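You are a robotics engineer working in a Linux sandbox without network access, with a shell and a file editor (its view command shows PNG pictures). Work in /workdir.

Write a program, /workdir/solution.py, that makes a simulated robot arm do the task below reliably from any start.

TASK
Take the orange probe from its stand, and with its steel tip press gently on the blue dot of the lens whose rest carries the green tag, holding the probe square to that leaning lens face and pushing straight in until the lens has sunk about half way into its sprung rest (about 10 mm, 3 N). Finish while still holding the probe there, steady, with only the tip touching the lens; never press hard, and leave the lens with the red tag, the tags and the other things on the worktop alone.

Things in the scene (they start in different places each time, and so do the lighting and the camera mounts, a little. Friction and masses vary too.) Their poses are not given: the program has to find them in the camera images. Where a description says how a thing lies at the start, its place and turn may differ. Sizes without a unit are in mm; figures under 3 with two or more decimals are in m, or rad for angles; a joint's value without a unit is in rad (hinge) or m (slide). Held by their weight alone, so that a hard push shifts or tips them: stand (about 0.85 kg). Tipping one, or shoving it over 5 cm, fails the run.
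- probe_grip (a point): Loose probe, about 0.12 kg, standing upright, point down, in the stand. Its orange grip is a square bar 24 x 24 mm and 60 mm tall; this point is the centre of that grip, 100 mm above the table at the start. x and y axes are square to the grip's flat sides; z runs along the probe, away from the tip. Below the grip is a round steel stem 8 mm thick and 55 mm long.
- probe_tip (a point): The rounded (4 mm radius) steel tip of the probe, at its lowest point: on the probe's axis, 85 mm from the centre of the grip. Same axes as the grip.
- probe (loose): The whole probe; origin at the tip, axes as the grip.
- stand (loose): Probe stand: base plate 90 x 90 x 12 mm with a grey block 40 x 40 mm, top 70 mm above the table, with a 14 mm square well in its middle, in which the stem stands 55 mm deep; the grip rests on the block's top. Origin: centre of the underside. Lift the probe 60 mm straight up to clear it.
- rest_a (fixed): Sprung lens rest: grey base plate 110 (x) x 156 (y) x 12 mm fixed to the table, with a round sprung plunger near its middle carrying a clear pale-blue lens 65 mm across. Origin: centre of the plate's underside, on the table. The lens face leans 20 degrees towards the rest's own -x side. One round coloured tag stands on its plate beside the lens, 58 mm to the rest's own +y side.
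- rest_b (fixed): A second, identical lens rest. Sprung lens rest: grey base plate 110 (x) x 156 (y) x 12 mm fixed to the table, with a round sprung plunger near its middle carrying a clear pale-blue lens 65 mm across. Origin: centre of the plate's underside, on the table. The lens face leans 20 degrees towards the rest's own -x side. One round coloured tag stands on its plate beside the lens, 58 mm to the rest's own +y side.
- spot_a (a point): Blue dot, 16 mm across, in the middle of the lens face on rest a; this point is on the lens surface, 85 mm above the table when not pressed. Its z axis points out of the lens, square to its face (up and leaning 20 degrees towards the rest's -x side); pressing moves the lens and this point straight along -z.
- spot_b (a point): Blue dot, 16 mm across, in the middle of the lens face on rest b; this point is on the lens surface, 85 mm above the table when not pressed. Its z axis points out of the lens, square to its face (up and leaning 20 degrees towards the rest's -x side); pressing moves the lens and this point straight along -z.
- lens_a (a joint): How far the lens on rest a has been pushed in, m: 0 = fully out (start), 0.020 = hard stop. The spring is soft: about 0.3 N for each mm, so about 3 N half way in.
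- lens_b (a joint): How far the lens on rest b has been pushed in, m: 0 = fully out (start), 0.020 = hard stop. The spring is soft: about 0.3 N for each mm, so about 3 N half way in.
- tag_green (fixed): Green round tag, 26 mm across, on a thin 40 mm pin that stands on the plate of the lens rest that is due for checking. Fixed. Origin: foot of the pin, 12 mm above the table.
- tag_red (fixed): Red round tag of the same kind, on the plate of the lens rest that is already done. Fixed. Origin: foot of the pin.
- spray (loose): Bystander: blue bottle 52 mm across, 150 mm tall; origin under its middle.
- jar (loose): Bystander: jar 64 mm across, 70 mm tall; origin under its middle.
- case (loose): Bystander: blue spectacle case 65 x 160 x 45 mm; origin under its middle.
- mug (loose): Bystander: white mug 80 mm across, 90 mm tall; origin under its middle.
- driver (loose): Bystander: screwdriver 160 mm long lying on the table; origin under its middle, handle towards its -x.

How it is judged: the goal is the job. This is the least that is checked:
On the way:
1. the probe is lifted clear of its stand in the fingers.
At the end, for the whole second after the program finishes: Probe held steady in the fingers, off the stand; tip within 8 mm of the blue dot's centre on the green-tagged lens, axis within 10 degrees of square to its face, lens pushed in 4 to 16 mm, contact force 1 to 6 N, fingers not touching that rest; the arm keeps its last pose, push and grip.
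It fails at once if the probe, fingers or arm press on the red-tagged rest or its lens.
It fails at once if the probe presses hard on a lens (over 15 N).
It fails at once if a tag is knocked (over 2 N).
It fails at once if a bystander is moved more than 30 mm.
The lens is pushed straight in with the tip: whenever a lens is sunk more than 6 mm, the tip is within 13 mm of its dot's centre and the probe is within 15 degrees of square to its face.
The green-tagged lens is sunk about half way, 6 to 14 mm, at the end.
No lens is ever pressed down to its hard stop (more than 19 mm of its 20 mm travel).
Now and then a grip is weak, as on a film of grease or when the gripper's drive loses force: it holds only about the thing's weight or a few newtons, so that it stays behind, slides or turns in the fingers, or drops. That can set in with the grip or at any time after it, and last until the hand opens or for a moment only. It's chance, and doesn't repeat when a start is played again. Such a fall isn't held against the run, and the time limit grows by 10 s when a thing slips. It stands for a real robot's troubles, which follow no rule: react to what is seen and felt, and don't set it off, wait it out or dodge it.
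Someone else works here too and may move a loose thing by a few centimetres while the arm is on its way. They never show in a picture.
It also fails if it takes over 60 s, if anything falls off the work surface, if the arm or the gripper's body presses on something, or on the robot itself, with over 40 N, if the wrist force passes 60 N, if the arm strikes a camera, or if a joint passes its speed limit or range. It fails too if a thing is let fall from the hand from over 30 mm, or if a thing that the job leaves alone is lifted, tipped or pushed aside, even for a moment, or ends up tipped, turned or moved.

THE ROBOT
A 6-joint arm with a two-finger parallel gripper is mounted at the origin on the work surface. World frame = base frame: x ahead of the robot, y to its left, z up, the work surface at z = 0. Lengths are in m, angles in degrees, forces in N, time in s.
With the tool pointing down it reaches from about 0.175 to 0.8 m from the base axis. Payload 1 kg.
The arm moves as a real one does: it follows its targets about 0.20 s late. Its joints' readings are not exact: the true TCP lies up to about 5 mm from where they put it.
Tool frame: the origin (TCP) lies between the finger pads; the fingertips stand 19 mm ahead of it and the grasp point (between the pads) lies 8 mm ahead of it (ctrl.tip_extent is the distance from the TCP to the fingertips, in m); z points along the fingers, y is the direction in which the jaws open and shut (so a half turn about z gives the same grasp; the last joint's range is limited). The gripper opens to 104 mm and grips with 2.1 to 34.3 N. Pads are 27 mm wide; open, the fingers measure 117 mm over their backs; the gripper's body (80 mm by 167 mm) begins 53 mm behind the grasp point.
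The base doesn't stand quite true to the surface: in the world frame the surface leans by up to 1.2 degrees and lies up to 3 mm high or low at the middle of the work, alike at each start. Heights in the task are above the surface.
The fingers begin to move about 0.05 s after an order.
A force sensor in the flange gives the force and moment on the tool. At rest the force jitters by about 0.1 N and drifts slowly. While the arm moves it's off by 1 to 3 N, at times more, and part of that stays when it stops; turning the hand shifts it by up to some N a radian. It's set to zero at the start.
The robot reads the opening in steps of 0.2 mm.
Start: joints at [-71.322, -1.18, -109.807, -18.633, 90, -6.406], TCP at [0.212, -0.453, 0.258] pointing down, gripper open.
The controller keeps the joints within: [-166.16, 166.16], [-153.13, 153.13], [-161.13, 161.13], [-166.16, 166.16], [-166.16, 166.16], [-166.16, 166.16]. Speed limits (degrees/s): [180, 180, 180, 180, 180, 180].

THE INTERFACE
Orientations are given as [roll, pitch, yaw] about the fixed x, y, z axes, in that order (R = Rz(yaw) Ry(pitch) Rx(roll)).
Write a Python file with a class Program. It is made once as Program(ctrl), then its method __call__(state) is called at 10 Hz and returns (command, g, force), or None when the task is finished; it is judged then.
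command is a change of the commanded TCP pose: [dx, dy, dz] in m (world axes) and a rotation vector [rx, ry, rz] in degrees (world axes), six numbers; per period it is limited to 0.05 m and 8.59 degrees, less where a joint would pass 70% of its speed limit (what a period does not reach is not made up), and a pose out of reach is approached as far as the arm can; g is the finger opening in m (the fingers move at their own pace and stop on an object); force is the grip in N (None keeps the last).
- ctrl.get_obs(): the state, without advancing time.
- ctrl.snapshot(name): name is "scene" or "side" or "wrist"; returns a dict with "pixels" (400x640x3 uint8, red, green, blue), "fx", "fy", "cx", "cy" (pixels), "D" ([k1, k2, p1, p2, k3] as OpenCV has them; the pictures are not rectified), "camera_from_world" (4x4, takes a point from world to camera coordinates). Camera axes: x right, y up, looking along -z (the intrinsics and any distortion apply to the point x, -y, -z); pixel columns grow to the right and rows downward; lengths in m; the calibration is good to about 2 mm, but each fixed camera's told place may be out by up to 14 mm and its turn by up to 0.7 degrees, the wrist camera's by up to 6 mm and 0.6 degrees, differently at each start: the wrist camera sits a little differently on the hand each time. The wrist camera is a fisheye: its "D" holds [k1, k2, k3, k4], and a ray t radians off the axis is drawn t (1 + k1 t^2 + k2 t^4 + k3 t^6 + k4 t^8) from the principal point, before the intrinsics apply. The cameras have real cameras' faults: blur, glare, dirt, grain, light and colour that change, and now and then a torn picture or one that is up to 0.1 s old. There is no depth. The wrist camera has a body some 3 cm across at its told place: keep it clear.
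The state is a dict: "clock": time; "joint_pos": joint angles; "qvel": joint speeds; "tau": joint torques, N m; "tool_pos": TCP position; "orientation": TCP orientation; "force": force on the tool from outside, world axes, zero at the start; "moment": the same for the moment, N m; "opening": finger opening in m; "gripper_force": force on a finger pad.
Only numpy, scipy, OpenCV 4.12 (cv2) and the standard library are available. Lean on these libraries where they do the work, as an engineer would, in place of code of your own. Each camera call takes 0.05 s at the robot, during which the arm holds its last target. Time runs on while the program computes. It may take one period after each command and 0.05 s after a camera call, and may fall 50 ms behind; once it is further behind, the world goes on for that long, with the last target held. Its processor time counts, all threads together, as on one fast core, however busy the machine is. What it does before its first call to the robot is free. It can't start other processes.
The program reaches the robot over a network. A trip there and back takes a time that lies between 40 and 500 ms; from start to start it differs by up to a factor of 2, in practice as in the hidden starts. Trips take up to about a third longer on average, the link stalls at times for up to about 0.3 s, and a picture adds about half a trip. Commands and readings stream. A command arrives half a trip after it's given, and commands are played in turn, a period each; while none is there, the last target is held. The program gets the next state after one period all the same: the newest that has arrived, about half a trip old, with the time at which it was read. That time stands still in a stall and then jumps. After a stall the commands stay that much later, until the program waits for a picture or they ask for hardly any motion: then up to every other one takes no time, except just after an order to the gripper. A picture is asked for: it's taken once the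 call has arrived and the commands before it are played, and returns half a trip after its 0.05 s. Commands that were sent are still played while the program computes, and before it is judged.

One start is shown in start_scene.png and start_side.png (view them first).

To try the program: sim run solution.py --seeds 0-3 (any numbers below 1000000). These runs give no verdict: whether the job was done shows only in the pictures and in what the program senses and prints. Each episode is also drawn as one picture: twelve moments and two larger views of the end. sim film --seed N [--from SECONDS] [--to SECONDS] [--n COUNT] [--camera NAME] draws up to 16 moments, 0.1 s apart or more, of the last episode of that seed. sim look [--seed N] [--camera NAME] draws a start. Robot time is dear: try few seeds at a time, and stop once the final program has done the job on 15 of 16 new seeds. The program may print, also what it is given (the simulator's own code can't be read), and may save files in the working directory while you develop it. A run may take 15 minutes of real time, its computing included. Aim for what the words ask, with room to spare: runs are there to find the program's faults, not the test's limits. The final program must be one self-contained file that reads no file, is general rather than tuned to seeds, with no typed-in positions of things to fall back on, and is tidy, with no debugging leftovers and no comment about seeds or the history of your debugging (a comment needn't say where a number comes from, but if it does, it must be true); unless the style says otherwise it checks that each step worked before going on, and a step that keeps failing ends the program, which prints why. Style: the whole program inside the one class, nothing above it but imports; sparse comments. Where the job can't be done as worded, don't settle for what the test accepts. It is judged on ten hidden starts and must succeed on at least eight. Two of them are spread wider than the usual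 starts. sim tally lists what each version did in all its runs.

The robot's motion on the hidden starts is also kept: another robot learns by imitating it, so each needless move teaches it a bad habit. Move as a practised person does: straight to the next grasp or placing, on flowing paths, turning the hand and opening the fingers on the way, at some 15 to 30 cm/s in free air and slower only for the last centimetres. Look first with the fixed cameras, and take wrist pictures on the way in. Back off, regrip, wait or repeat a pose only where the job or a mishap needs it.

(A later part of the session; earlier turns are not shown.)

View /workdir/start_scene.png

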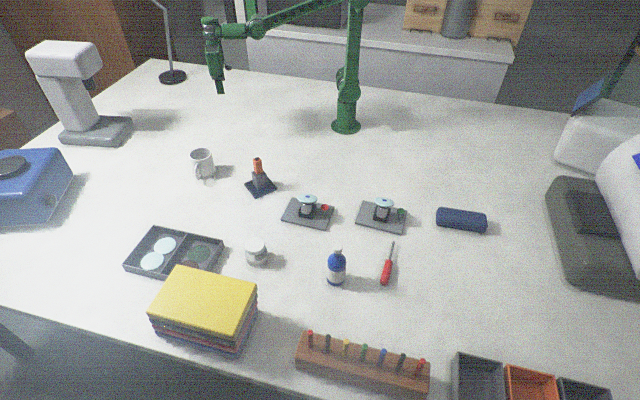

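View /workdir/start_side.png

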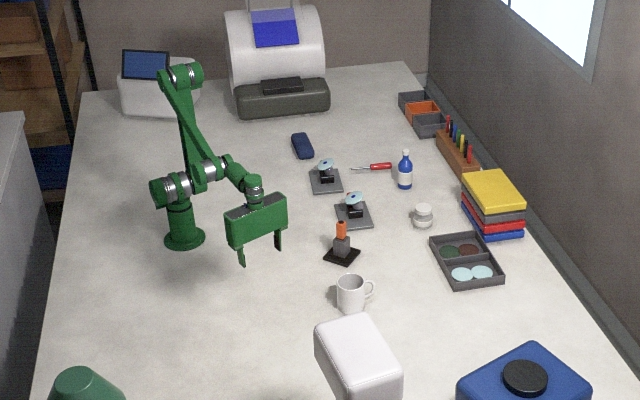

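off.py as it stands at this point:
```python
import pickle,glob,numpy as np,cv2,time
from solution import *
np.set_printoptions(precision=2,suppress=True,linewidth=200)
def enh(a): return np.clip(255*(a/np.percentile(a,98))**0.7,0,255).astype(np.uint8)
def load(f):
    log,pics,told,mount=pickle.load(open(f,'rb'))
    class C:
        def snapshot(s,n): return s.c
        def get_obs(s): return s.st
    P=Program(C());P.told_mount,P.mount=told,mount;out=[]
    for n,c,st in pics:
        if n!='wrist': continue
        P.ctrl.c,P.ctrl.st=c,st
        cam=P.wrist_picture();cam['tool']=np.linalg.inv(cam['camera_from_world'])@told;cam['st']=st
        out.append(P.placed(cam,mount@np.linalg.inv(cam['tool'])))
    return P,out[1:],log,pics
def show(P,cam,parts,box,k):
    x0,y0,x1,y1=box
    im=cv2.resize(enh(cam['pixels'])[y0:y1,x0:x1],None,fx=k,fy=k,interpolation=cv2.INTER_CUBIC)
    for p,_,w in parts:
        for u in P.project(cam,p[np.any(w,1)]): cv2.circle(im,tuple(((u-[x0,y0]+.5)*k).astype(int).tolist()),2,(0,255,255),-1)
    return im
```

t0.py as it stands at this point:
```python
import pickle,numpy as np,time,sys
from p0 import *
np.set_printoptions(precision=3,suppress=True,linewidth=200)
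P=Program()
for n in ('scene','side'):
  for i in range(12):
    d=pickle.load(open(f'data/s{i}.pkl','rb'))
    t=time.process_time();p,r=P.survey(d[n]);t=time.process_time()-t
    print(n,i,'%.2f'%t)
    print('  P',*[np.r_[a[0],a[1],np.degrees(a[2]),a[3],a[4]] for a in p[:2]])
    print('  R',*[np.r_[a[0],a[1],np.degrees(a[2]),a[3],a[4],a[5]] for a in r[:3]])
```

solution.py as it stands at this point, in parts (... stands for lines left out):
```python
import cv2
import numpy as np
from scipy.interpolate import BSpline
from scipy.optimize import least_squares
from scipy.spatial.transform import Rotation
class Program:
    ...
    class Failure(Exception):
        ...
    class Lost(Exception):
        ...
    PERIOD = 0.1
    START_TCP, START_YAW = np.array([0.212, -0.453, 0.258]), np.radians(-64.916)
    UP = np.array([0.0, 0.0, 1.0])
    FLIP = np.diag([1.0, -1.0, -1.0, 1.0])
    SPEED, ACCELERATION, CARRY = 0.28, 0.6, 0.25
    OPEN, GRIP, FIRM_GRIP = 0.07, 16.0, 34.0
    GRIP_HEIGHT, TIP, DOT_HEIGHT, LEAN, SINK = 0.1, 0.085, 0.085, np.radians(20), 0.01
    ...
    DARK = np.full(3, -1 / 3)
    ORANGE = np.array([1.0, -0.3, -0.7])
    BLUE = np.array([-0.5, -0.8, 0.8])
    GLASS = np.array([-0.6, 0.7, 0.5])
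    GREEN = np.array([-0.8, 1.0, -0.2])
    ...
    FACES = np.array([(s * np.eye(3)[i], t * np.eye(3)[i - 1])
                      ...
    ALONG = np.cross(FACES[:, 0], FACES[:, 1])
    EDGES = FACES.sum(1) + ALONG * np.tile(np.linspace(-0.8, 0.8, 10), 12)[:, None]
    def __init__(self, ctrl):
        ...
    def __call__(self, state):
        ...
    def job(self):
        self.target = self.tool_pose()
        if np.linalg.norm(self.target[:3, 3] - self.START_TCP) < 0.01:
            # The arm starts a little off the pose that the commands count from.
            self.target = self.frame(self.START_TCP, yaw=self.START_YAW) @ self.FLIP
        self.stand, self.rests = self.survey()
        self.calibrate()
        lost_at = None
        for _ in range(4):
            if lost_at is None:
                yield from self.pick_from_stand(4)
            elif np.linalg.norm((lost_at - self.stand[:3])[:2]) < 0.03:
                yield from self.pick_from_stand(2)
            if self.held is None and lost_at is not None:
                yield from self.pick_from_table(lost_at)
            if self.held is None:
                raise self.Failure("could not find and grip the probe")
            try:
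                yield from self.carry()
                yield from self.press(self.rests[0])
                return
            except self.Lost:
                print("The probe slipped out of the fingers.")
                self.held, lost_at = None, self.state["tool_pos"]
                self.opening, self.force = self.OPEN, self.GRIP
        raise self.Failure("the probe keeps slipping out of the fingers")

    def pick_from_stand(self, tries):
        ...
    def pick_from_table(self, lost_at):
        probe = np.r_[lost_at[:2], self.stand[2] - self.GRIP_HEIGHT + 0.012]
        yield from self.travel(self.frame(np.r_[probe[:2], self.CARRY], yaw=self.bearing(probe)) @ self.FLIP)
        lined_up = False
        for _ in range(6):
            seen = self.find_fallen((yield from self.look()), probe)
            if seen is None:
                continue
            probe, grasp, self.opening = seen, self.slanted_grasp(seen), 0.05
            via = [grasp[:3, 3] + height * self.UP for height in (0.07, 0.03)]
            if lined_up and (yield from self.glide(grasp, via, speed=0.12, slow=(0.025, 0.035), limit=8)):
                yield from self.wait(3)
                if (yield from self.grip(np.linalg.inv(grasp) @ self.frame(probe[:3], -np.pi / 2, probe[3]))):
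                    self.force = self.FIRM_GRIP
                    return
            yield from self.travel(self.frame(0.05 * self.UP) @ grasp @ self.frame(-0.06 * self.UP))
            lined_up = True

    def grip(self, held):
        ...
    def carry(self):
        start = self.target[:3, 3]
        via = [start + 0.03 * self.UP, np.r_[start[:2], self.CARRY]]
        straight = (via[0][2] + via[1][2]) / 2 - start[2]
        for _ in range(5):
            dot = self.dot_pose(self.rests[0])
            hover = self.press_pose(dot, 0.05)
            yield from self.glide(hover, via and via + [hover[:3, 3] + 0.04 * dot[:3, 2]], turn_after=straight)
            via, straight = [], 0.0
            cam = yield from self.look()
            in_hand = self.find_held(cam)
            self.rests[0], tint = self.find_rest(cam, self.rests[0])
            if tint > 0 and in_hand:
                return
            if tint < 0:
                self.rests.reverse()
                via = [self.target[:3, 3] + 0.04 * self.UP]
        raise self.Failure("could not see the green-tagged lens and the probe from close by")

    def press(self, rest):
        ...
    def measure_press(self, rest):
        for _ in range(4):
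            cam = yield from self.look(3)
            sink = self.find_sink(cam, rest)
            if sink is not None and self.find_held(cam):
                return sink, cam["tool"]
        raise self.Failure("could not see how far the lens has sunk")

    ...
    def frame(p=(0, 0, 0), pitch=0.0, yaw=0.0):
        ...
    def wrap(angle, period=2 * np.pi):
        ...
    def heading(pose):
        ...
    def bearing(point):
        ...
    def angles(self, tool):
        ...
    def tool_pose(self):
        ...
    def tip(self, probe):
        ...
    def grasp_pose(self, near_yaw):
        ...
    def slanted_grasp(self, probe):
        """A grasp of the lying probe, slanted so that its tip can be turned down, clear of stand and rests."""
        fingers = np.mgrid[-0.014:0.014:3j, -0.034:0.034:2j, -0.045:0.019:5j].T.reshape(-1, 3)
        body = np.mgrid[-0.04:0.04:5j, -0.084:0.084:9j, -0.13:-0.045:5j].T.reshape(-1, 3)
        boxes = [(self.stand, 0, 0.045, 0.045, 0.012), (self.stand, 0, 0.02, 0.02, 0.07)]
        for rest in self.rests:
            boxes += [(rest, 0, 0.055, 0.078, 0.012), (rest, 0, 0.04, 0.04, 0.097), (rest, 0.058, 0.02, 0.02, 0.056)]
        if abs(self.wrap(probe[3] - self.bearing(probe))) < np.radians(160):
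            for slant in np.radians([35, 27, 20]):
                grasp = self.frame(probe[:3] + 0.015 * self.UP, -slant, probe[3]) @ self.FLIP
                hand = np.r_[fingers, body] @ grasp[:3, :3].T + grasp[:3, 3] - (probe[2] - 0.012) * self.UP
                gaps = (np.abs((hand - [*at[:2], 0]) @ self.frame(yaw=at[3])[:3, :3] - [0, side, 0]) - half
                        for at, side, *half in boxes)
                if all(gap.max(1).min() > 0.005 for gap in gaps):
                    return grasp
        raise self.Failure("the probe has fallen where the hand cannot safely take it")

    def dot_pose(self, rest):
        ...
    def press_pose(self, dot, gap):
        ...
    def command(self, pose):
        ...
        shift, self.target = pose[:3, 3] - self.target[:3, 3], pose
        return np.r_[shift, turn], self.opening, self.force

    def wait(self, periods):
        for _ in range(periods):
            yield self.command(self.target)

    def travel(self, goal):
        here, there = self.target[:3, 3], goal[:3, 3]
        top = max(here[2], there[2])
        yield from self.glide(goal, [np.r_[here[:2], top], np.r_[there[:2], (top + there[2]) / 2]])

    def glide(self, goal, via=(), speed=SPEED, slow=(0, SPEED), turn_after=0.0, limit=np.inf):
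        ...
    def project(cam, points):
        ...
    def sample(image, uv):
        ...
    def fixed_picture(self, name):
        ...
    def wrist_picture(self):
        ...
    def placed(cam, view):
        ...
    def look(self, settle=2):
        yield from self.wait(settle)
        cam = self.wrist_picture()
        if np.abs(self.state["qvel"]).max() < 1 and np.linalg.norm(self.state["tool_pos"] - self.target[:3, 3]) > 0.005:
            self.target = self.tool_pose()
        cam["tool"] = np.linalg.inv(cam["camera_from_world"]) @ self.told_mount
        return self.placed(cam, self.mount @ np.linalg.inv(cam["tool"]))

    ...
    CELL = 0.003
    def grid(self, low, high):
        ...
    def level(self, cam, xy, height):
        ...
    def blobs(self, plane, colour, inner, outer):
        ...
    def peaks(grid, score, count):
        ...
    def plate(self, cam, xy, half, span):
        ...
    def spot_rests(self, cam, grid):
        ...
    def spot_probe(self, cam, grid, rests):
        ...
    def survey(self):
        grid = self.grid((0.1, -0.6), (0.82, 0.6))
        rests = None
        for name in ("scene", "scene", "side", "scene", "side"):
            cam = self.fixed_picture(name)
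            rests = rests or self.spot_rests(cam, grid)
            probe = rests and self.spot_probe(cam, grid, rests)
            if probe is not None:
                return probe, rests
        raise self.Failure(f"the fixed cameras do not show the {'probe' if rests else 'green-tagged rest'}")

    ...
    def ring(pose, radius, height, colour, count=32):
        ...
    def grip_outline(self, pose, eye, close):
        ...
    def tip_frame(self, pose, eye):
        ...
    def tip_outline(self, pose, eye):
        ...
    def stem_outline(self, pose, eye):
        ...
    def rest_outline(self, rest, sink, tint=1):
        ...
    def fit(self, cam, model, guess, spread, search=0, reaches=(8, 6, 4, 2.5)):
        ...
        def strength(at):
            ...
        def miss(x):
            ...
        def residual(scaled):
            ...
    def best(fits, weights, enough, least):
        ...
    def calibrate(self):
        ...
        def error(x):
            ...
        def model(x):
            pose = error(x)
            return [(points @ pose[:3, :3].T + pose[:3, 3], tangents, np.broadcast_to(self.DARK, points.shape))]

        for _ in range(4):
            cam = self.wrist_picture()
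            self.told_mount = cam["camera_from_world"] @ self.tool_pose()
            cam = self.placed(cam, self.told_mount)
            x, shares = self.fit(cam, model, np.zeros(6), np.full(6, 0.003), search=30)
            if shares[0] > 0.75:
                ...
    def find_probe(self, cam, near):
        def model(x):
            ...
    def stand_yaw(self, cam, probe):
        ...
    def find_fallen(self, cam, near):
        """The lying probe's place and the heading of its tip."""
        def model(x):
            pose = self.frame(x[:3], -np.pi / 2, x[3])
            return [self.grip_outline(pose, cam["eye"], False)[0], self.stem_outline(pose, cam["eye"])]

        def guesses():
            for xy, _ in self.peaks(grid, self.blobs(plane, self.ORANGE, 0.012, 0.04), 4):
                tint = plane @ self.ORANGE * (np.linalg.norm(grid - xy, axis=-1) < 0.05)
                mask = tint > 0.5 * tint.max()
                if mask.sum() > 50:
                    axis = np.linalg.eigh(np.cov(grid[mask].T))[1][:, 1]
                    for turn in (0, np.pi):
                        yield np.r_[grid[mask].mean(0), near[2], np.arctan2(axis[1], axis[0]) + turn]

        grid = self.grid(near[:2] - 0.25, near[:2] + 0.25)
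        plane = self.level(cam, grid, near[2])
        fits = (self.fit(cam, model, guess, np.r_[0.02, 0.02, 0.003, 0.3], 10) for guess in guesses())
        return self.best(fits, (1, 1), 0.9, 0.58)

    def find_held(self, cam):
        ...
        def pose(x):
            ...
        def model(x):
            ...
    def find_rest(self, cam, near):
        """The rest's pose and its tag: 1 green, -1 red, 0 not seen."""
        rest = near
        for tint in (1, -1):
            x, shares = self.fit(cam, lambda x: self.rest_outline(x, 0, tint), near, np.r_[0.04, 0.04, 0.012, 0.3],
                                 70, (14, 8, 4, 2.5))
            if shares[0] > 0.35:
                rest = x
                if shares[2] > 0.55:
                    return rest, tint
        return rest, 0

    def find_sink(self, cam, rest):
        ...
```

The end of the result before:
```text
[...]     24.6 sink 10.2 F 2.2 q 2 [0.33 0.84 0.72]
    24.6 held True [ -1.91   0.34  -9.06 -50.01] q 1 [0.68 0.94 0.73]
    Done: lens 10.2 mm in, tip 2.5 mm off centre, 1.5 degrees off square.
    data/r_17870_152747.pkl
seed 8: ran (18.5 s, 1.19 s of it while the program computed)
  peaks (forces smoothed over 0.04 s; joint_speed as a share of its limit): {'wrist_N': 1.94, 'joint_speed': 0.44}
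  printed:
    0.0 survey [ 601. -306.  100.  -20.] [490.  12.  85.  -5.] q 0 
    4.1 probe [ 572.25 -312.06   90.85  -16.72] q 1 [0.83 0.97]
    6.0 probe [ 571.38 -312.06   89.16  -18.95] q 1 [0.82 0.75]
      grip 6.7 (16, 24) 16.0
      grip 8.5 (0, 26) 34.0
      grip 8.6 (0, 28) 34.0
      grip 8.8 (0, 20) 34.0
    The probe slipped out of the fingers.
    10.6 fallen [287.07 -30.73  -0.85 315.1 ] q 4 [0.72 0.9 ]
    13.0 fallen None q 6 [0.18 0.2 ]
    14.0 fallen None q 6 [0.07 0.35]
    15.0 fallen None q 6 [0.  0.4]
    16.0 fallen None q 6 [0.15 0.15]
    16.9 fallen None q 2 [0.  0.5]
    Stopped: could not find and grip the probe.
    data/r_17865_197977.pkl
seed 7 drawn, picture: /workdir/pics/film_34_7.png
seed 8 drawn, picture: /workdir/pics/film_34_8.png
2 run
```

```bash
cd /workdir; cat > t8.py <<'E'
from off import *
P,c,log,_=load('data/r_17870_152747.pkl');Q,d,log2,_=load('data/r_17865_197977.pkl')
def fal(P,cam,x):
    T=P.frame(np.array(x[:3])/1e3,-np.pi/2,np.radians(x[3]));return show(P,cam,[P.grip_outline(T,cam['eye'],False)[0],P.stem_outline(T,cam['eye'])],(0,0,640,400),1)
a=[434.59,77.65,9.6,2.88];b=[287.07,-30.73,-.85,315.1]
ims=[enh(c[2]['pixels']),enh(c[3]['pixels']),enh(c[6]['pixels']),enh(c[8]['pixels']),fal(Q,d[2],b),fal(Q,d[3],b),enh(d[2]['pixels']),enh(d[4]['pixels']),enh(d[7]['pixels'])]
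cv2.imwrite('a.png',np.vstack([np.hstack(ims[i:i+3]) for i in(0,3,6)])[...,::-1])
for st,T,g,f in log:
    if 15.3<st['clock']<17.6: print(st['clock'],st['tool_pos']*1e3,st['force'],st['opening'])
for st,T,g,f in log2[-8:]: print(st['tool_pos']*1e3,T[:3,3]*1e3,st['joint_pos'])
E
python3 t8.py
```

View /workdir/a.png

View /workdir/pics/film_34_7.png

```text
15.3667 [434.12  77.56  63.96] [-1.97  0.1   0.27] 0.050038
15.45 [434.7   77.63  55.72] [-2.87  1.82  0.06] 0.050038
15.55 [434.88  77.66  47.02] [-2.86  0.67  0.66] 0.050038
15.6583 [434.89  77.67  40.33] [-3.1  -0.25  0.53] 0.050038
15.7417 [434.98  77.68  36.58] [-2.48  1.32 -0.17] 0.050038
15.8 [435.04  77.68  34.29] [-2.97  1.47 -0.21] 0.050038
15.9583 [435.13  77.7   28.57] [-2.74  0.16  0.58] 0.050038
16.05 [435.15  77.7   25.37] [-3.37  0.06  0.75] 0.050038
16.1583 [435.16  77.7   21.6 ] [-3.15  1.55  0.59] 0.050038
16.2417 [435.15  77.7   18.81] [-2.52  0.4  -0.29] 0.050038
16.35 [435.32  77.76  17.18] [-6.13 -0.47  5.54] 0.050038
16.4667 [435.33  77.78  16.98] [-7.98 -0.63  9.29] 0.050038
16.5583 [435.32  77.78  16.98] [-8.37 -0.51  9.35] 0.050038
16.6583 [436.55  80.63  16.86] [-4.42  5.03  8.16] 0.032307999999999996
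16.7667 [437.62  80.28  16.92] [-4.43  3.49  5.64] 0.024034
16.8667 [437.62  80.28  16.92] [-4.41  3.34  6.07] 0.024034
16.9333 [437.62  80.28  16.92] [-4.48  3.46  6.  ] 0.024034
17.0667 [437.62  80.28  16.92] [-4.67  3.44  6.01] 0.024034
17.1583 [437.62  80.29  16.93] [-4.49  3.36  6.15] 0.023837
17.2667 [437.63  80.29  16.97] [-3.41  3.45  4.06] 0.023837
17.3417 [437.21  79.12  17.51] [-1.67  1.59 -1.4 ] 0.023837
17.4667 [434.31  77.54  25.3 ] [-2.23  0.13 -3.06] 0.023837
17.5583 [434.5   77.86  36.94] [-2.64  1.33 -2.58] 0.023837
[317.6   13.47 153.84] [262.69  -6.44 113.3 ] [   7.72  -18.71 -161.07  -72.58   62.91   48.31]
[317.59  13.5  153.75] [317.56  13.52 153.62] [   7.73  -18.68 -161.07  -72.6    62.9    48.31]
[317.56  13.52 153.62] [317.56  13.52 153.62] [   7.74  -18.65 -161.08  -72.6    62.89   48.31]
[317.56  13.52 153.62] [317.56  13.52 153.62] [   7.74  -18.65 -161.08  -72.6    62.89   48.31]
[317.56  13.52 153.62] [317.56  13.52 153.62] [   7.74  -18.65 -161.08  -72.6    62.89   48.31]
[317.56  13.52 153.62] [317.56  13.52 153.62] [   7.74  -18.65 -161.08  -72.6    62.89   48.31]
[317.56  13.52 153.62] [317.56  13.52 153.62] [   7.74  -18.65 -161.08  -72.6    62.89   48.31]
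[317.56  13.52 153.62] [317.56  13.52 153.62] [   7.74  -18.65 -161.08  -72.6    62.89   48.31]
```

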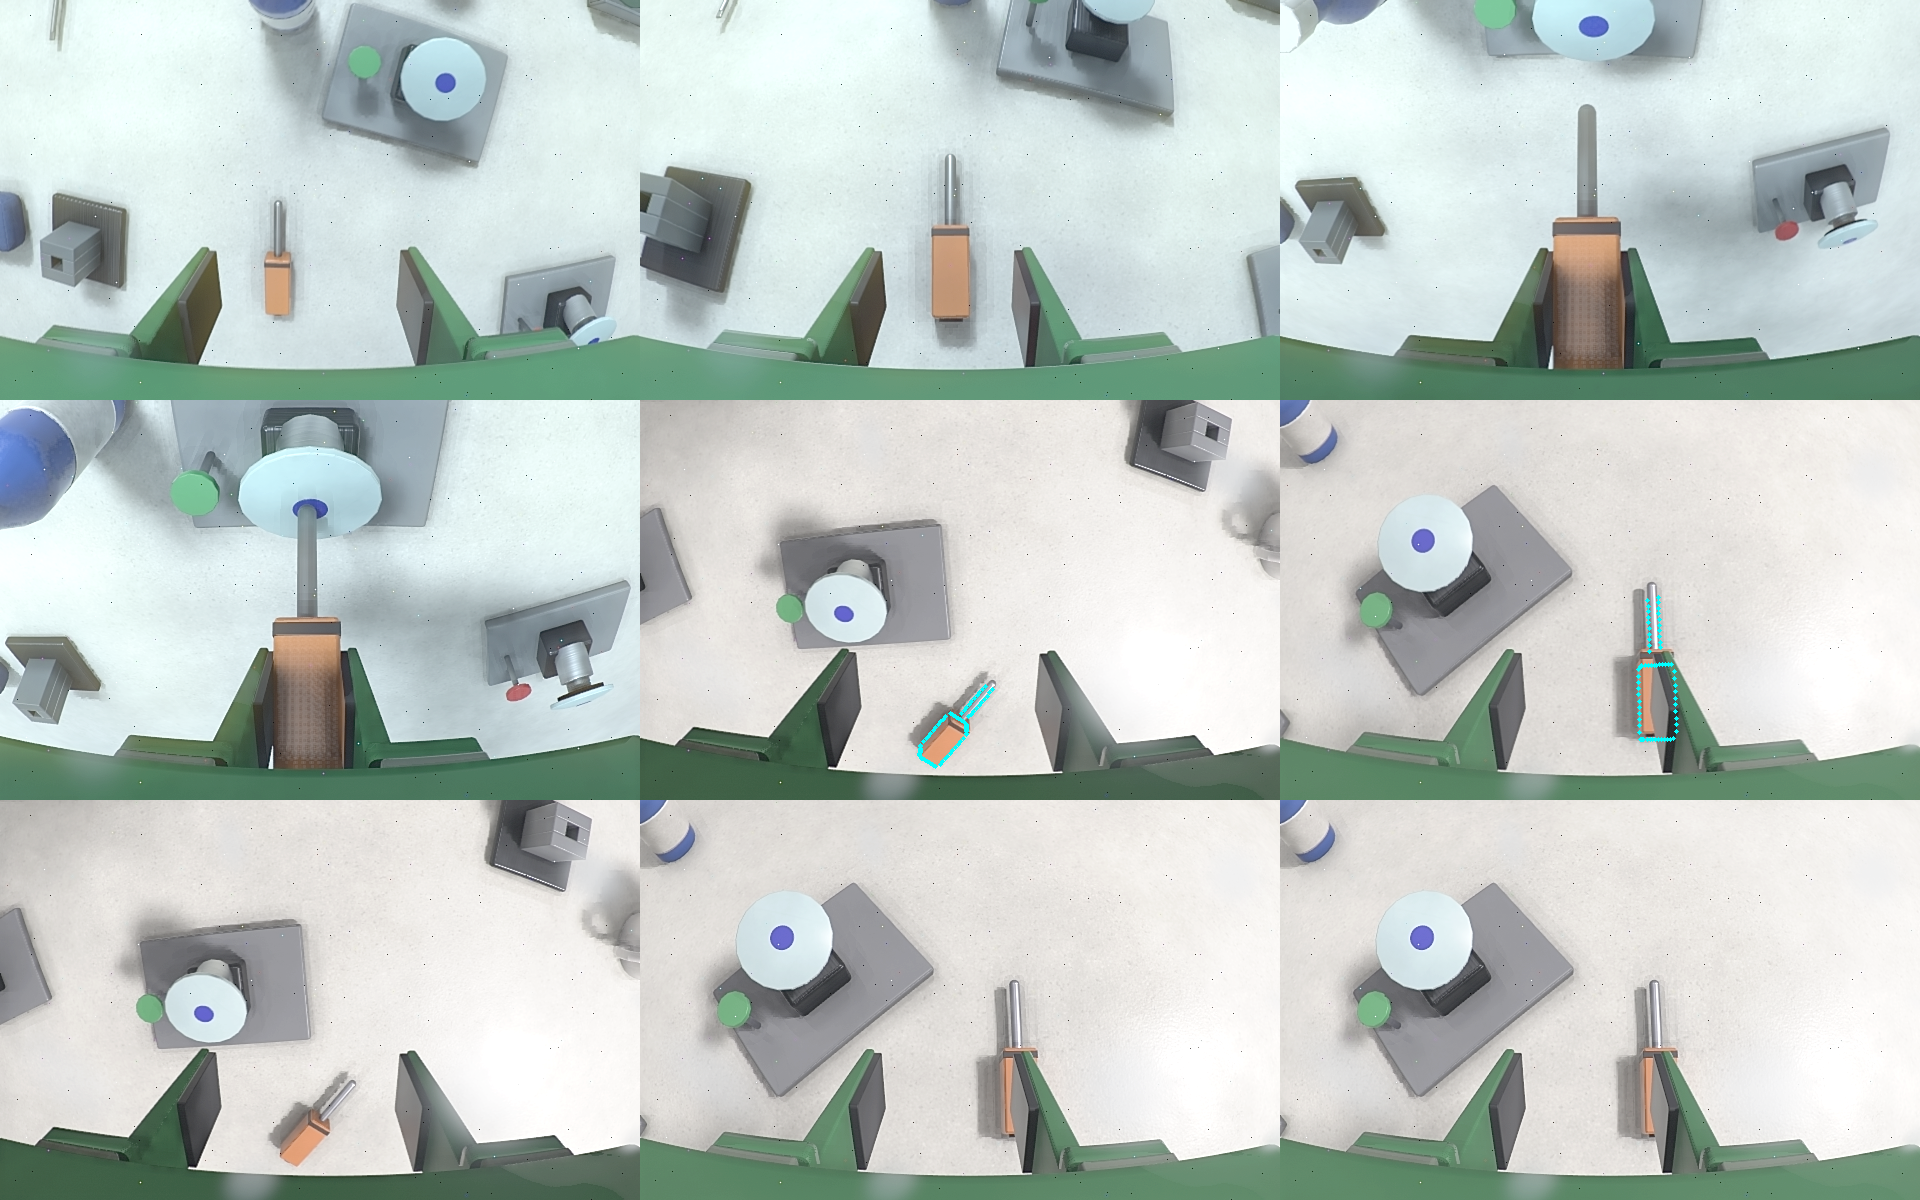

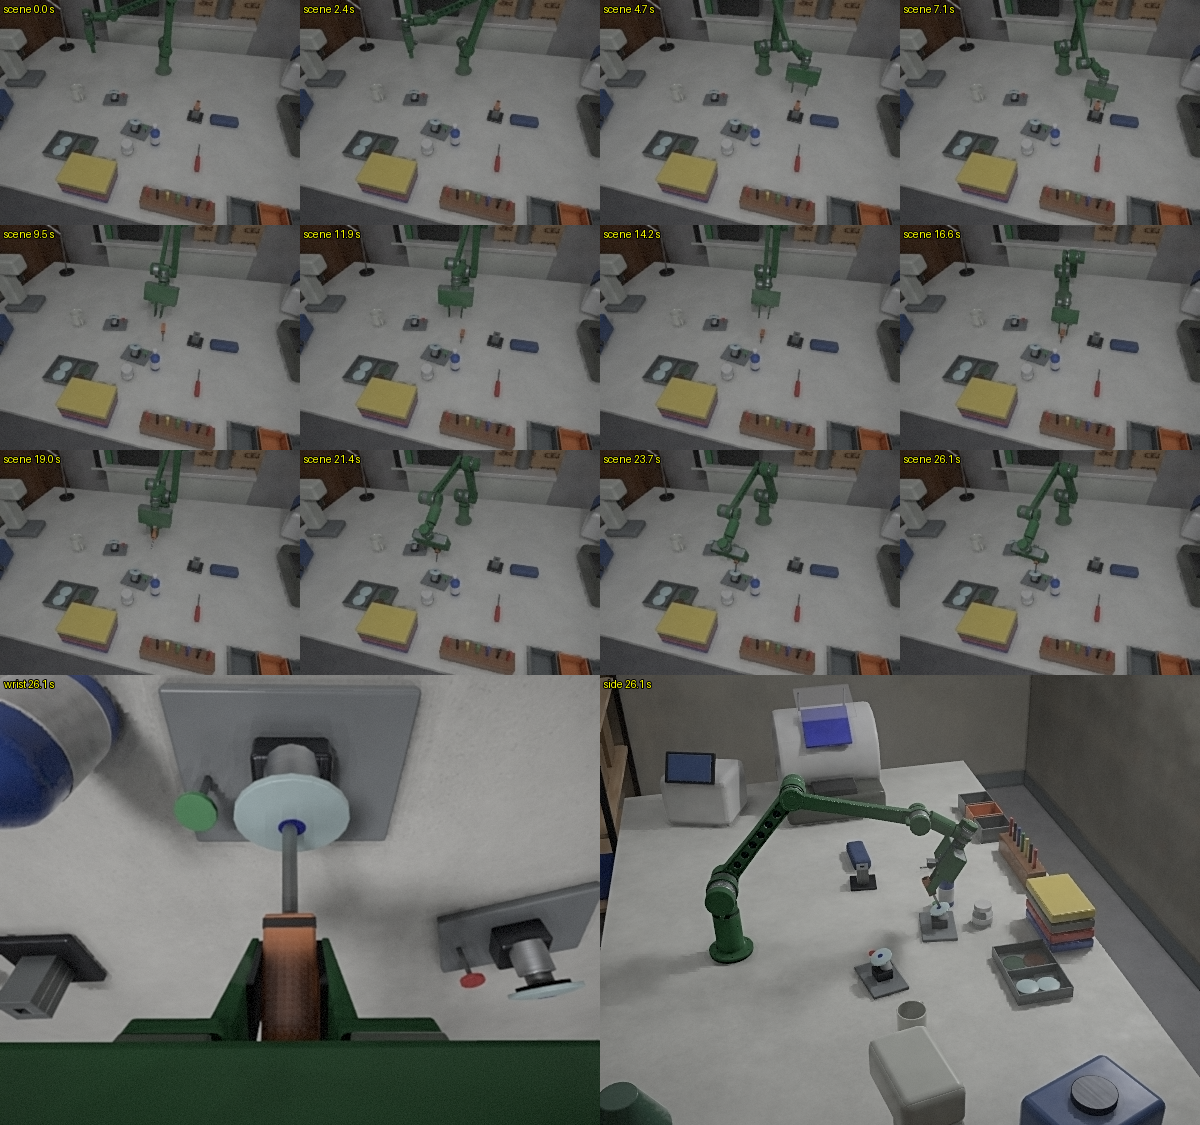

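```bash
cd /workdir; python3 - <<'E'
s=open('solution.py').read()
def rep(a,b):
    global s
    assert a in s,a
    s=s.replace(a,b)
rep('''        probe = np.r_[lost_at[:2], self.stand[2] - self.GRIP_HEIGHT + 0.012]
''','''        lying = self.stand[2] - self.GRIP_HEIGHT + 0.012
        probe = np.r_[lost_at[:2], lying]
''')
rep('''            probe, grasp, self.opening = seen, self.slanted_grasp(seen), 0.05
''','''            probe = np.r_[seen[:2], (seen[2] + lying) / 2, seen[3]]
            grasp, self.opening = self.slanted_grasp(probe), 0.05
''')
rep('self.frame(0.05 * self.UP) @ grasp @ self.frame(-0.06 * self.UP)','self.frame(0.065 * self.UP) @ grasp @ self.frame(-0.04 * self.UP)')
rep('''                if all(gap.max(1).min() > 0.005 for gap in gaps):''','''                wrist = np.linalg.norm(grasp[:2, 3] - 0.29 * grasp[:2, 2])
                if 0.22 < wrist < 0.8 and all(gap.max(1).min() > 0.005 for gap in gaps):''')
rep('hover = self.press_pose(dot, 0.05)','hover = self.press_pose(dot, 0.05 if self.held[2, 2] < -0.8 else 0.028)')
rep('self.best(fits, (1, 1), 0.9, 0.58)','self.best(fits, (1, 1), 0.9, 0.5)')
rep('''        for _ in range(4):
            cam = self.wrist_picture()''','''        for least in (0.75, 0.6, 0.45, 0.45):
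            cam = self.wrist_picture()''')
rep('if shares[0] > 0.75:','if shares[0] > least:')
open('solution.py','w').write(s)
E
mkdir -p looks; for s in $(seq 100 159); do f=$(sim look --seed $s --camera scene | awk '{print $2}'); mv $f looks/$s.png; done
cat > t9.py <<'E'
from off import *
base=pickle.load(open('data/s0.pkl','rb'))['scene']
Ts=[np.linalg.inv(pickle.load(open(f'data/s{i}.pkl','rb'))['scene']['camera_from_world']) for i in range(12)]
T=np.mean(Ts,0);T[:3,:3]=Rotation.from_matrix(T[:3,:3]).as_matrix();base['camera_from_world']=np.linalg.inv(T)
class C:
    def snapshot(s,n): return s.c
P=Program(C());ims=[]
for f in sorted(glob.glob('looks/*.png')):
    px=np.ascontiguousarray(cv2.imread(f)[...,::-1]);P.ctrl.c=dict(base,pixels=px);im=px.copy()
    try:
        p,r=P.survey()
        for x,col in zip([p]+r,[(255,160,0),(0,255,0),(255,0,0)]):
            u=P.project(base,x[:3]);cv2.circle(im,tuple(u.astype(int).tolist()),13,col,1)
        if len(r)<2 or abs(r[0][3])>.4: print(f,len(r),r[0])
    except P.Failure as e: print(f,e)
    im=im[125:290,160:490].copy();cv2.putText(im,f[6:9],(290,12),0,.45,(0,0,0));ims.append(im)
cv2.imwrite('a.png',np.vstack([np.hstack(ims[i:i+6]) for i in range(0,60,6)])[...,::-1])
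for f in sorted(glob.glob('data/r_171*')):
    q=np.array([l[0]['joint_pos'] for l in pickle.load(open(f,'rb'))[0]]);print(q.min(0),q.max(0))
E
python3 t9.py
```

View /workdir/a.png

```text
looks/128.png the fixed cameras do not show the probe
[ -71.2    -2.72 -126.62  -70.02   87.24   -6.4 ] [  0.59  27.33 -98.03 -18.34  91.4    7.44]
[ -71.2   -19.76 -127.94  -68.28   87.7   -20.43] [   6.51   15.51 -110.02  -17.81   97.22   68.42]
[ -71.2   -30.15 -133.69  -66.46   86.78   -6.4 ] [  27.44   24.04 -108.53  -13.42   90.1    32.46]
[ -71.2   -23.69 -150.68  -74.02   89.44   -6.4 ] [  -4.99   23.27 -101.76  -18.34   90.49   42.15]
[ -71.2   -15.23 -143.28  -71.88   88.2   -16.38] [ 14.31  32.87 -88.75 -18.34  95.89  64.32]
[ -71.2   -11.59 -142.95  -72.9    89.87  -17.06] [ -5.15  34.76 -82.41 -18.34  92.8   -0.14]
[ -71.2   -14.63 -123.47  -54.2    89.86  -48.17] [ 13.87  32.49 -87.1  -18.34 105.2   18.87]
[ -71.2    -9.78 -127.51  -67.49   84.28  -55.36] [   2.38   14.66 -110.02  -18.34   92.37   15.97]
```

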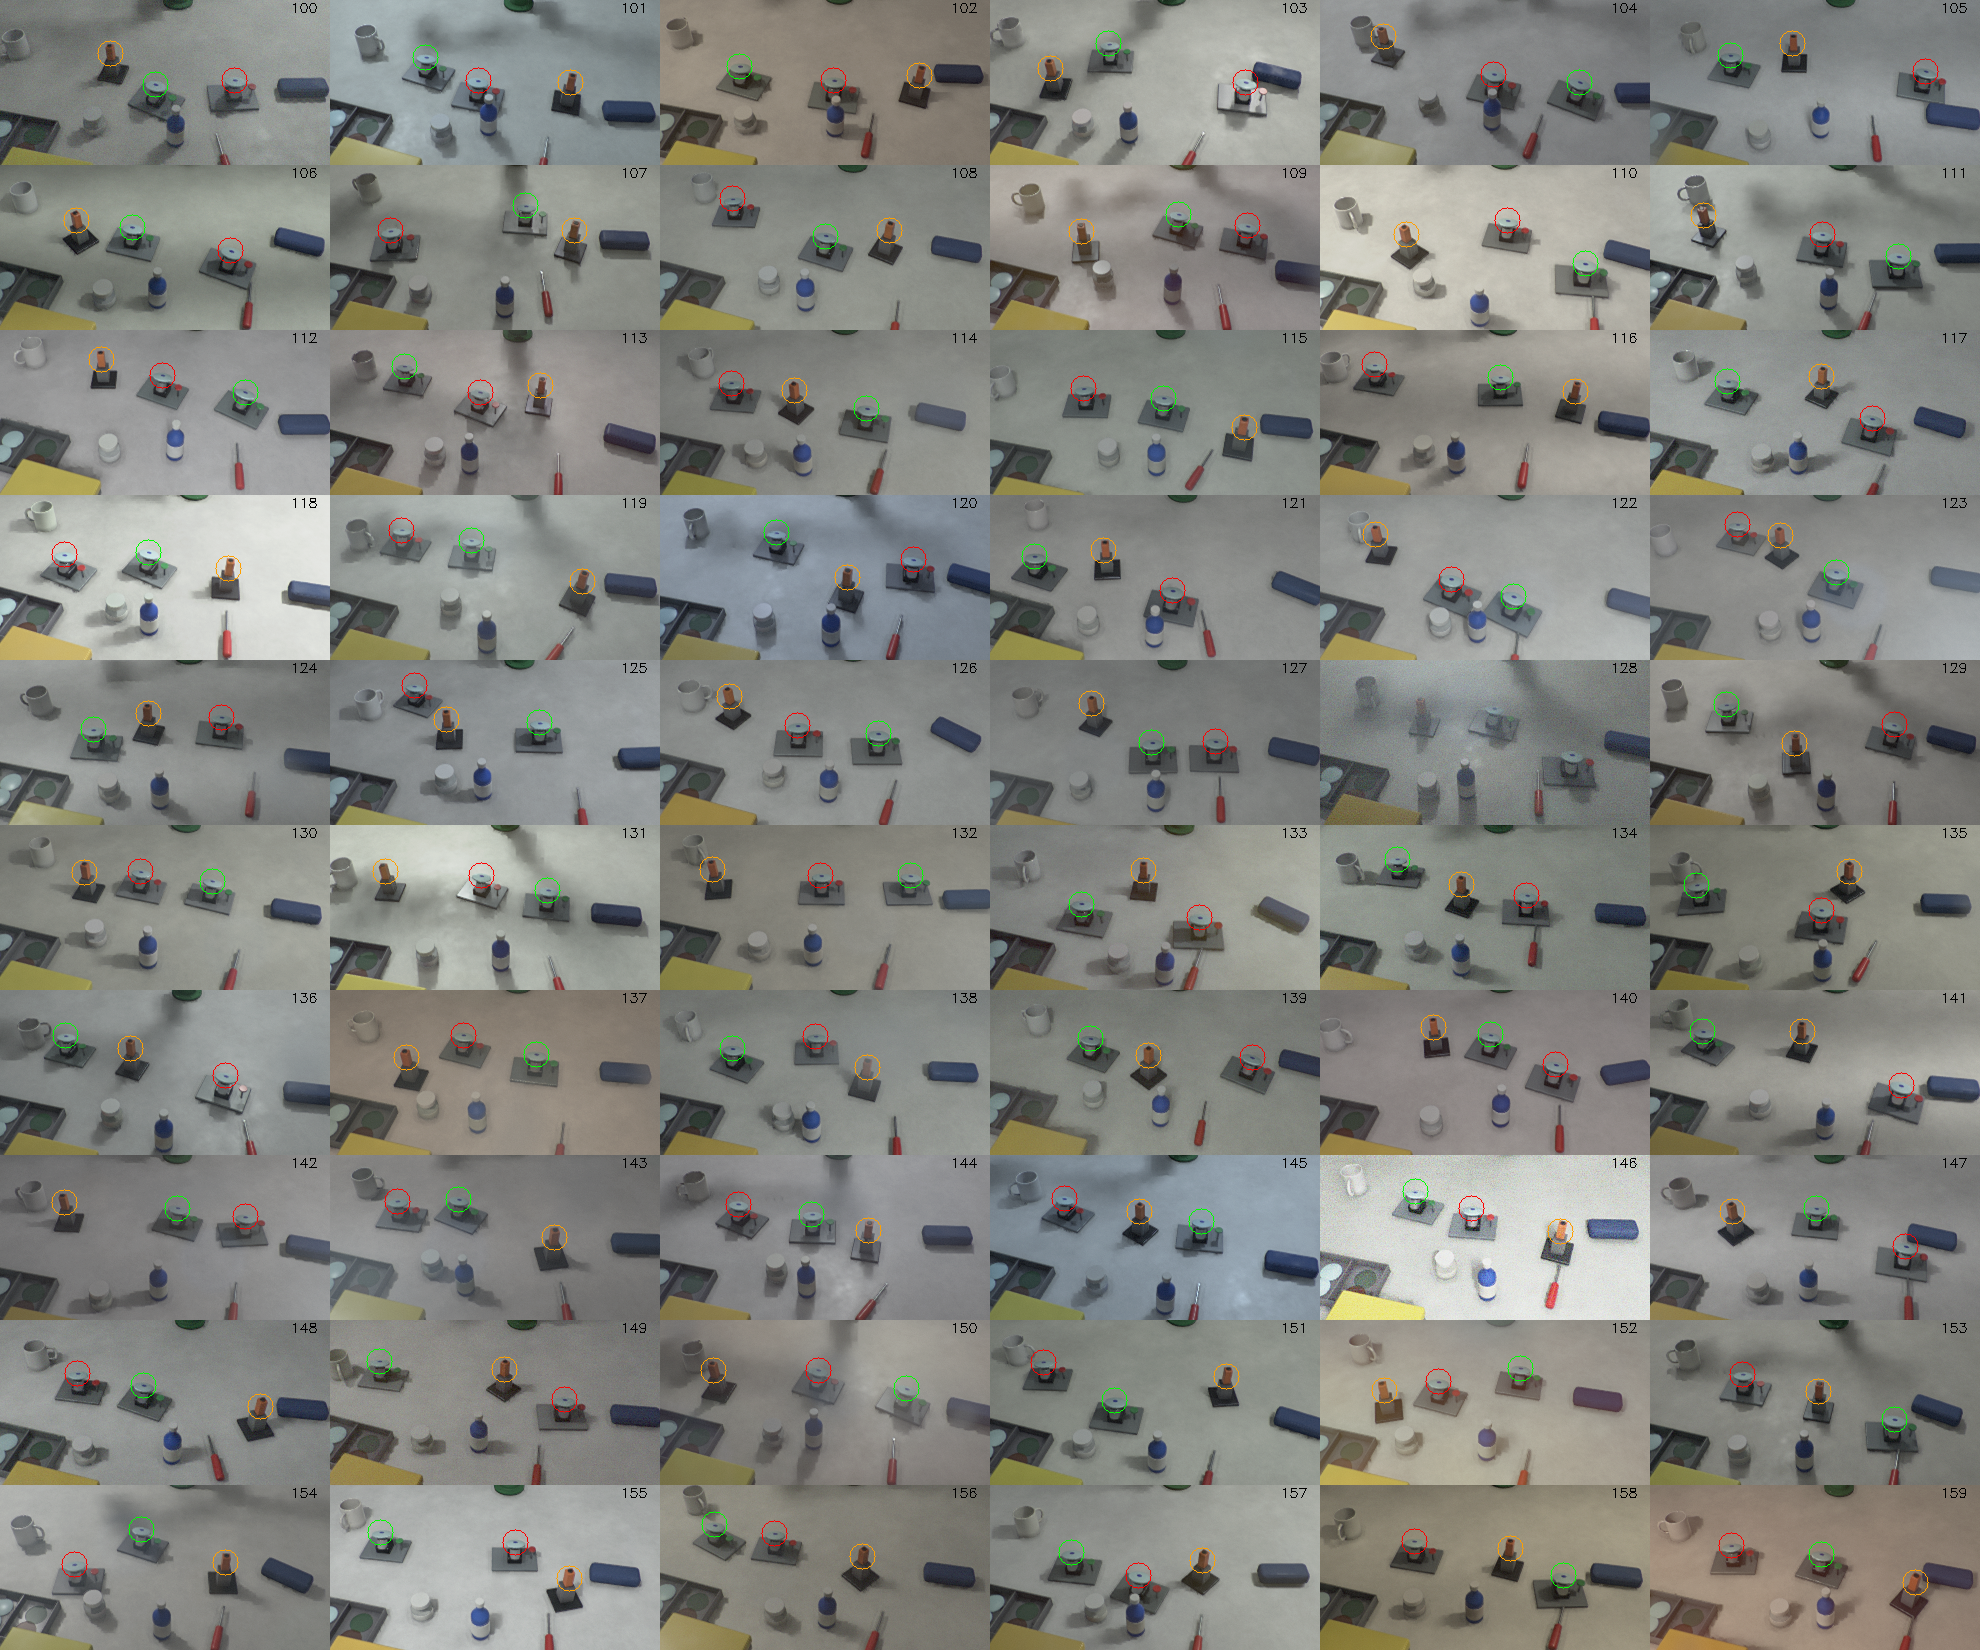

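```bash
cd /workdir; python3 - <<'E'
s=open('solution.py').read()
def rep(a,b):
    global s
    assert a in s,a
    s=s.replace(a,b)
rep('("scene", "scene", "side", "scene", "side")','("scene", "side") * 3')
rep('''            rests = rests or self.spot_rests(cam, grid)
''','''            rests = rests or self.spot_rests(cam, grid)
''')
rep('''        if np.abs(self.state["qvel"]).max() < 1 and np.linalg.norm(self.state["tool_pos"] - self.target[:3, 3]) > 0.005:
            self.target = self.tool_pose()
''','''        yield from self.catch_up()
''')
rep('''    def travel(self''','''    def catch_up(self):
        """The controller drops what the arm cannot follow, so an arm that stays short resets the target."""
        for _ in range(10):
            if np.linalg.norm((self.tool_pose() - self.target) @ [0, 0, self.TIP, 1]) < 0.005:
                return
            yield from self.wait(1)
        self.target = self.tool_pose()

    def travel(self''')
rep('''        for _ in range(5):
            dot = self.dot_pose(self.rests[0])
            hover = self.press_pose(dot, 0.05 if self.held[2, 2] < -0.8 else 0.028)
''','''        gap = 0.05 if self.held[2, 2] < -0.8 else 0.028  # with a slanted hold the lens shows only from closer
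        for _ in range(5):
            dot = self.dot_pose(self.rests[0])
            hover = self.press_pose(dot, gap)
''')
rep('''            self.rests[0], tint = self.find_rest(cam, self.rests[0])
            if tint > 0 and in_hand:
                return
            if tint < 0:
                self.rests.reverse()
                via = [self.target[:3, 3] + 0.04 * self.UP]
''','''            rest, tint = self.find_rest(cam, self.rests[0])
            if rest is not None:
                self.rests[0], gap = rest, 0.028
            if tint > 0 and in_hand:
                return
            if tint < 0:
                self.rests.reverse()
                via, gap = [self.target[:3, 3] + 0.04 * self.UP], 0.05
''')
rep('''        rest = near
        for tint''','''        rest = None
        for tint''')
open('solution.py','w').write(s)
E
cat solution.py devtail.py > dev.py; (cat dev.py; cat <<'E'
    def survey(s):
        p,r=Base.survey(s);return p+[.03,-.035,0,.3],r
E
) > inj_move.py
for s in 128 146 150 107; do sim run dev.py --seeds $s | grep -v -e drawn -e '^1 run'; done; sim run inj_move.py --seeds 103
```

```text
seed 128: ran (13.36 s, 0.5 s of it while the program computed)
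  peaks (forces smoothed over 0.04 s; joint_speed as a share of its limit): {'wrist_N': 2.13, 'joint_speed': 0.23}
  printed:
    0.0 survey [ 514. -219.  100.    5.] [475.  57.  85.   0.] q 0 
    4.5 probe [ 534.03 -193.39   93.41    2.84] q 1 [0.77 1.  ]
    6.3 probe [ 533.74 -194.34   94.66   10.88] q 1 [0.57 1.  ]
      grip 6.9 (16, 24) 16.0
    9.7 held True [-1.15 -0.82 -2.4  -0.31] q 1 [0.8  0.75 0.  ]
    9.7 rest [465.13  41.98  80.7   -3.33] 1 q 1 [0.73 1.   1.  ]
    11.9 sink 9.2 F 2.8 q 1 [0.61 0.81 1.  ]
    11.9 held True [-1.07 -0.8  -2.11 -0.19] q 1 [0.78 0.81 0.18]
    Done: lens 9.2 mm in, tip 0.4 mm off centre, 0.1 degrees off square.
    data/r_18229_151799.pkl
seed 146: ran (16.67 s, 0.41 s of it while the program computed)
  peaks (forces smoothed over 0.04 s; joint_speed as a share of its limit): {'wrist_N': 2.55, 'joint_speed': 0.23}
  printed:
    0.0 survey [571. 279. 100.  -5.] [ 499. -216.   85.   -5.] q 0 
    5.4 probe [562.99 264.36  98.25  -5.35] q 1 [0.93 1.  ]
    7.2 probe [563.19 263.94  98.52  -3.66] q 1 [0.93 0.94]
      grip 8.0 (16, 24) 16.0
    11.6 held True [-1.52 -0.   -0.89 -0.49] q 1 [0.95 0.75 1.  ]
    11.6 rest [ 480.99 -235.46   75.49   -5.22] 1 q 1 [0.78 1.   1.  ]
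    14.0 sink 6.8 F 3.2 q 1 [0.7  0.84 1.  ]
    14.0 held True [-1.56  0.   -0.98 -0.5 ] q 1 [0.97 0.75 1.  ]
    15.2 sink 9.8 F 3.6 q 1 [0.69 0.84 1.  ]
    15.2 held True [-1.56 -0.   -0.96 -0.52] q 1 [0.97 0.75 1.  ]
    Done: lens 9.8 mm in, tip 0.1 mm off centre, 0.1 degrees off square.
    data/r_18243_150763.pkl
seed 150: ran (13.97 s, 0.47 s of it while the program computed)
  peaks (forces smoothed over 0.04 s; joint_speed as a share of its limit): {'wrist_N': 2.75, 'joint_speed': 0.21}
  printed:
    0.0 survey [ 640. -303.  100.    0.] [514. 297.  85. -10.] q 0 
    3.9 probe [ 611.12 -314.59   89.74    3.66] q 1 [0.93 0.75]
    5.7 probe [ 609.6  -315.22   90.13    3.85] q 6 [0.43 1.  ]
      grip 6.4 (16, 24) 16.0
    10.3 held True [-0.81 -0.55  1.03 -1.42] q 1 [0.97 0.94 0.36]
    10.3 rest [494.17 295.72  84.12 -13.21] 1 q 1 [0.72 0.53 1.  ]
    12.5 sink 11.3 F 3.9 q 1 [0.67 0.88 1.  ]
    12.5 held True [-1.   -0.51  0.62 -1.53] q 1 [0.95 0.88 0.  ]
    Done: lens 11.3 mm in, tip 0.5 mm off centre, 0.1 degrees off square.
    data/r_18256_121583.pkl
seed 107: ran (14.9 s, 0.46 s of it while the program computed)
  peaks (forces smoothed over 0.04 s; joint_speed as a share of its limit): {'wrist_N': 1.82, 'joint_speed': 0.3}
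  printed:
    0.0 survey [520. 279. 100. -10.] [427. 111.  85.  10.] q 0 
    5.2 probe [497.54 286.41  99.36  -8.24] q 1 [0.92 1.  ]
    7.0 probe [497.93 286.52 100.2   -7.35] q 1 [0.82 0.88]
      grip 7.6 (16, 24) 16.0
      grip 8.2 (13, 24) 34.0
    10.2 held True [ 0.07 -0.03 -0.83  0.12] q 1 [1.   0.94 0.09]
    10.2 rest [405.97 116.75  82.12   8.11] 1 q 1 [0.62 0.53 1.  ]
    12.4 sink 7.4 F 2.0 q 1 [0.67 0.81 1.  ]
    12.4 held True [-1.63 -0.06  1.88 -1.05] q 1 [0.97 0.94 0.  ]
    13.4 sink 8.8 F 3.0 q 1 [0.66 0.81 1.  ]
    13.4 held True [-2.59 -0.09  3.31 -1.83] q 1 [0.8  0.81 0.  ]
    Done: lens 8.8 mm in, tip 0.1 mm off centre, 2.0 degrees off square.
    data/r_18273_148907.pkl
seed 103: ran (8.35 s, 0.67 s of it while the program computed)
  peaks (forces smoothed over 0.04 s; joint_speed as a share of its limit): {'wrist_N': 0.98, 'joint_speed': 0.25}
  printed:
    4.2 probe None q 6 [0.68 0.22]
    5.0 probe None q 6 [0.72 0.12]
    5.9 probe None q 6 [0.7  0.12]
    6.8 probe None q 6 [0.7  0.12]
    Stopped: could not find and grip the probe.
    data/r_18282_180193.pkl
seed 103 drawn, picture: /workdir/pics/film_39_103.png
1 run
```

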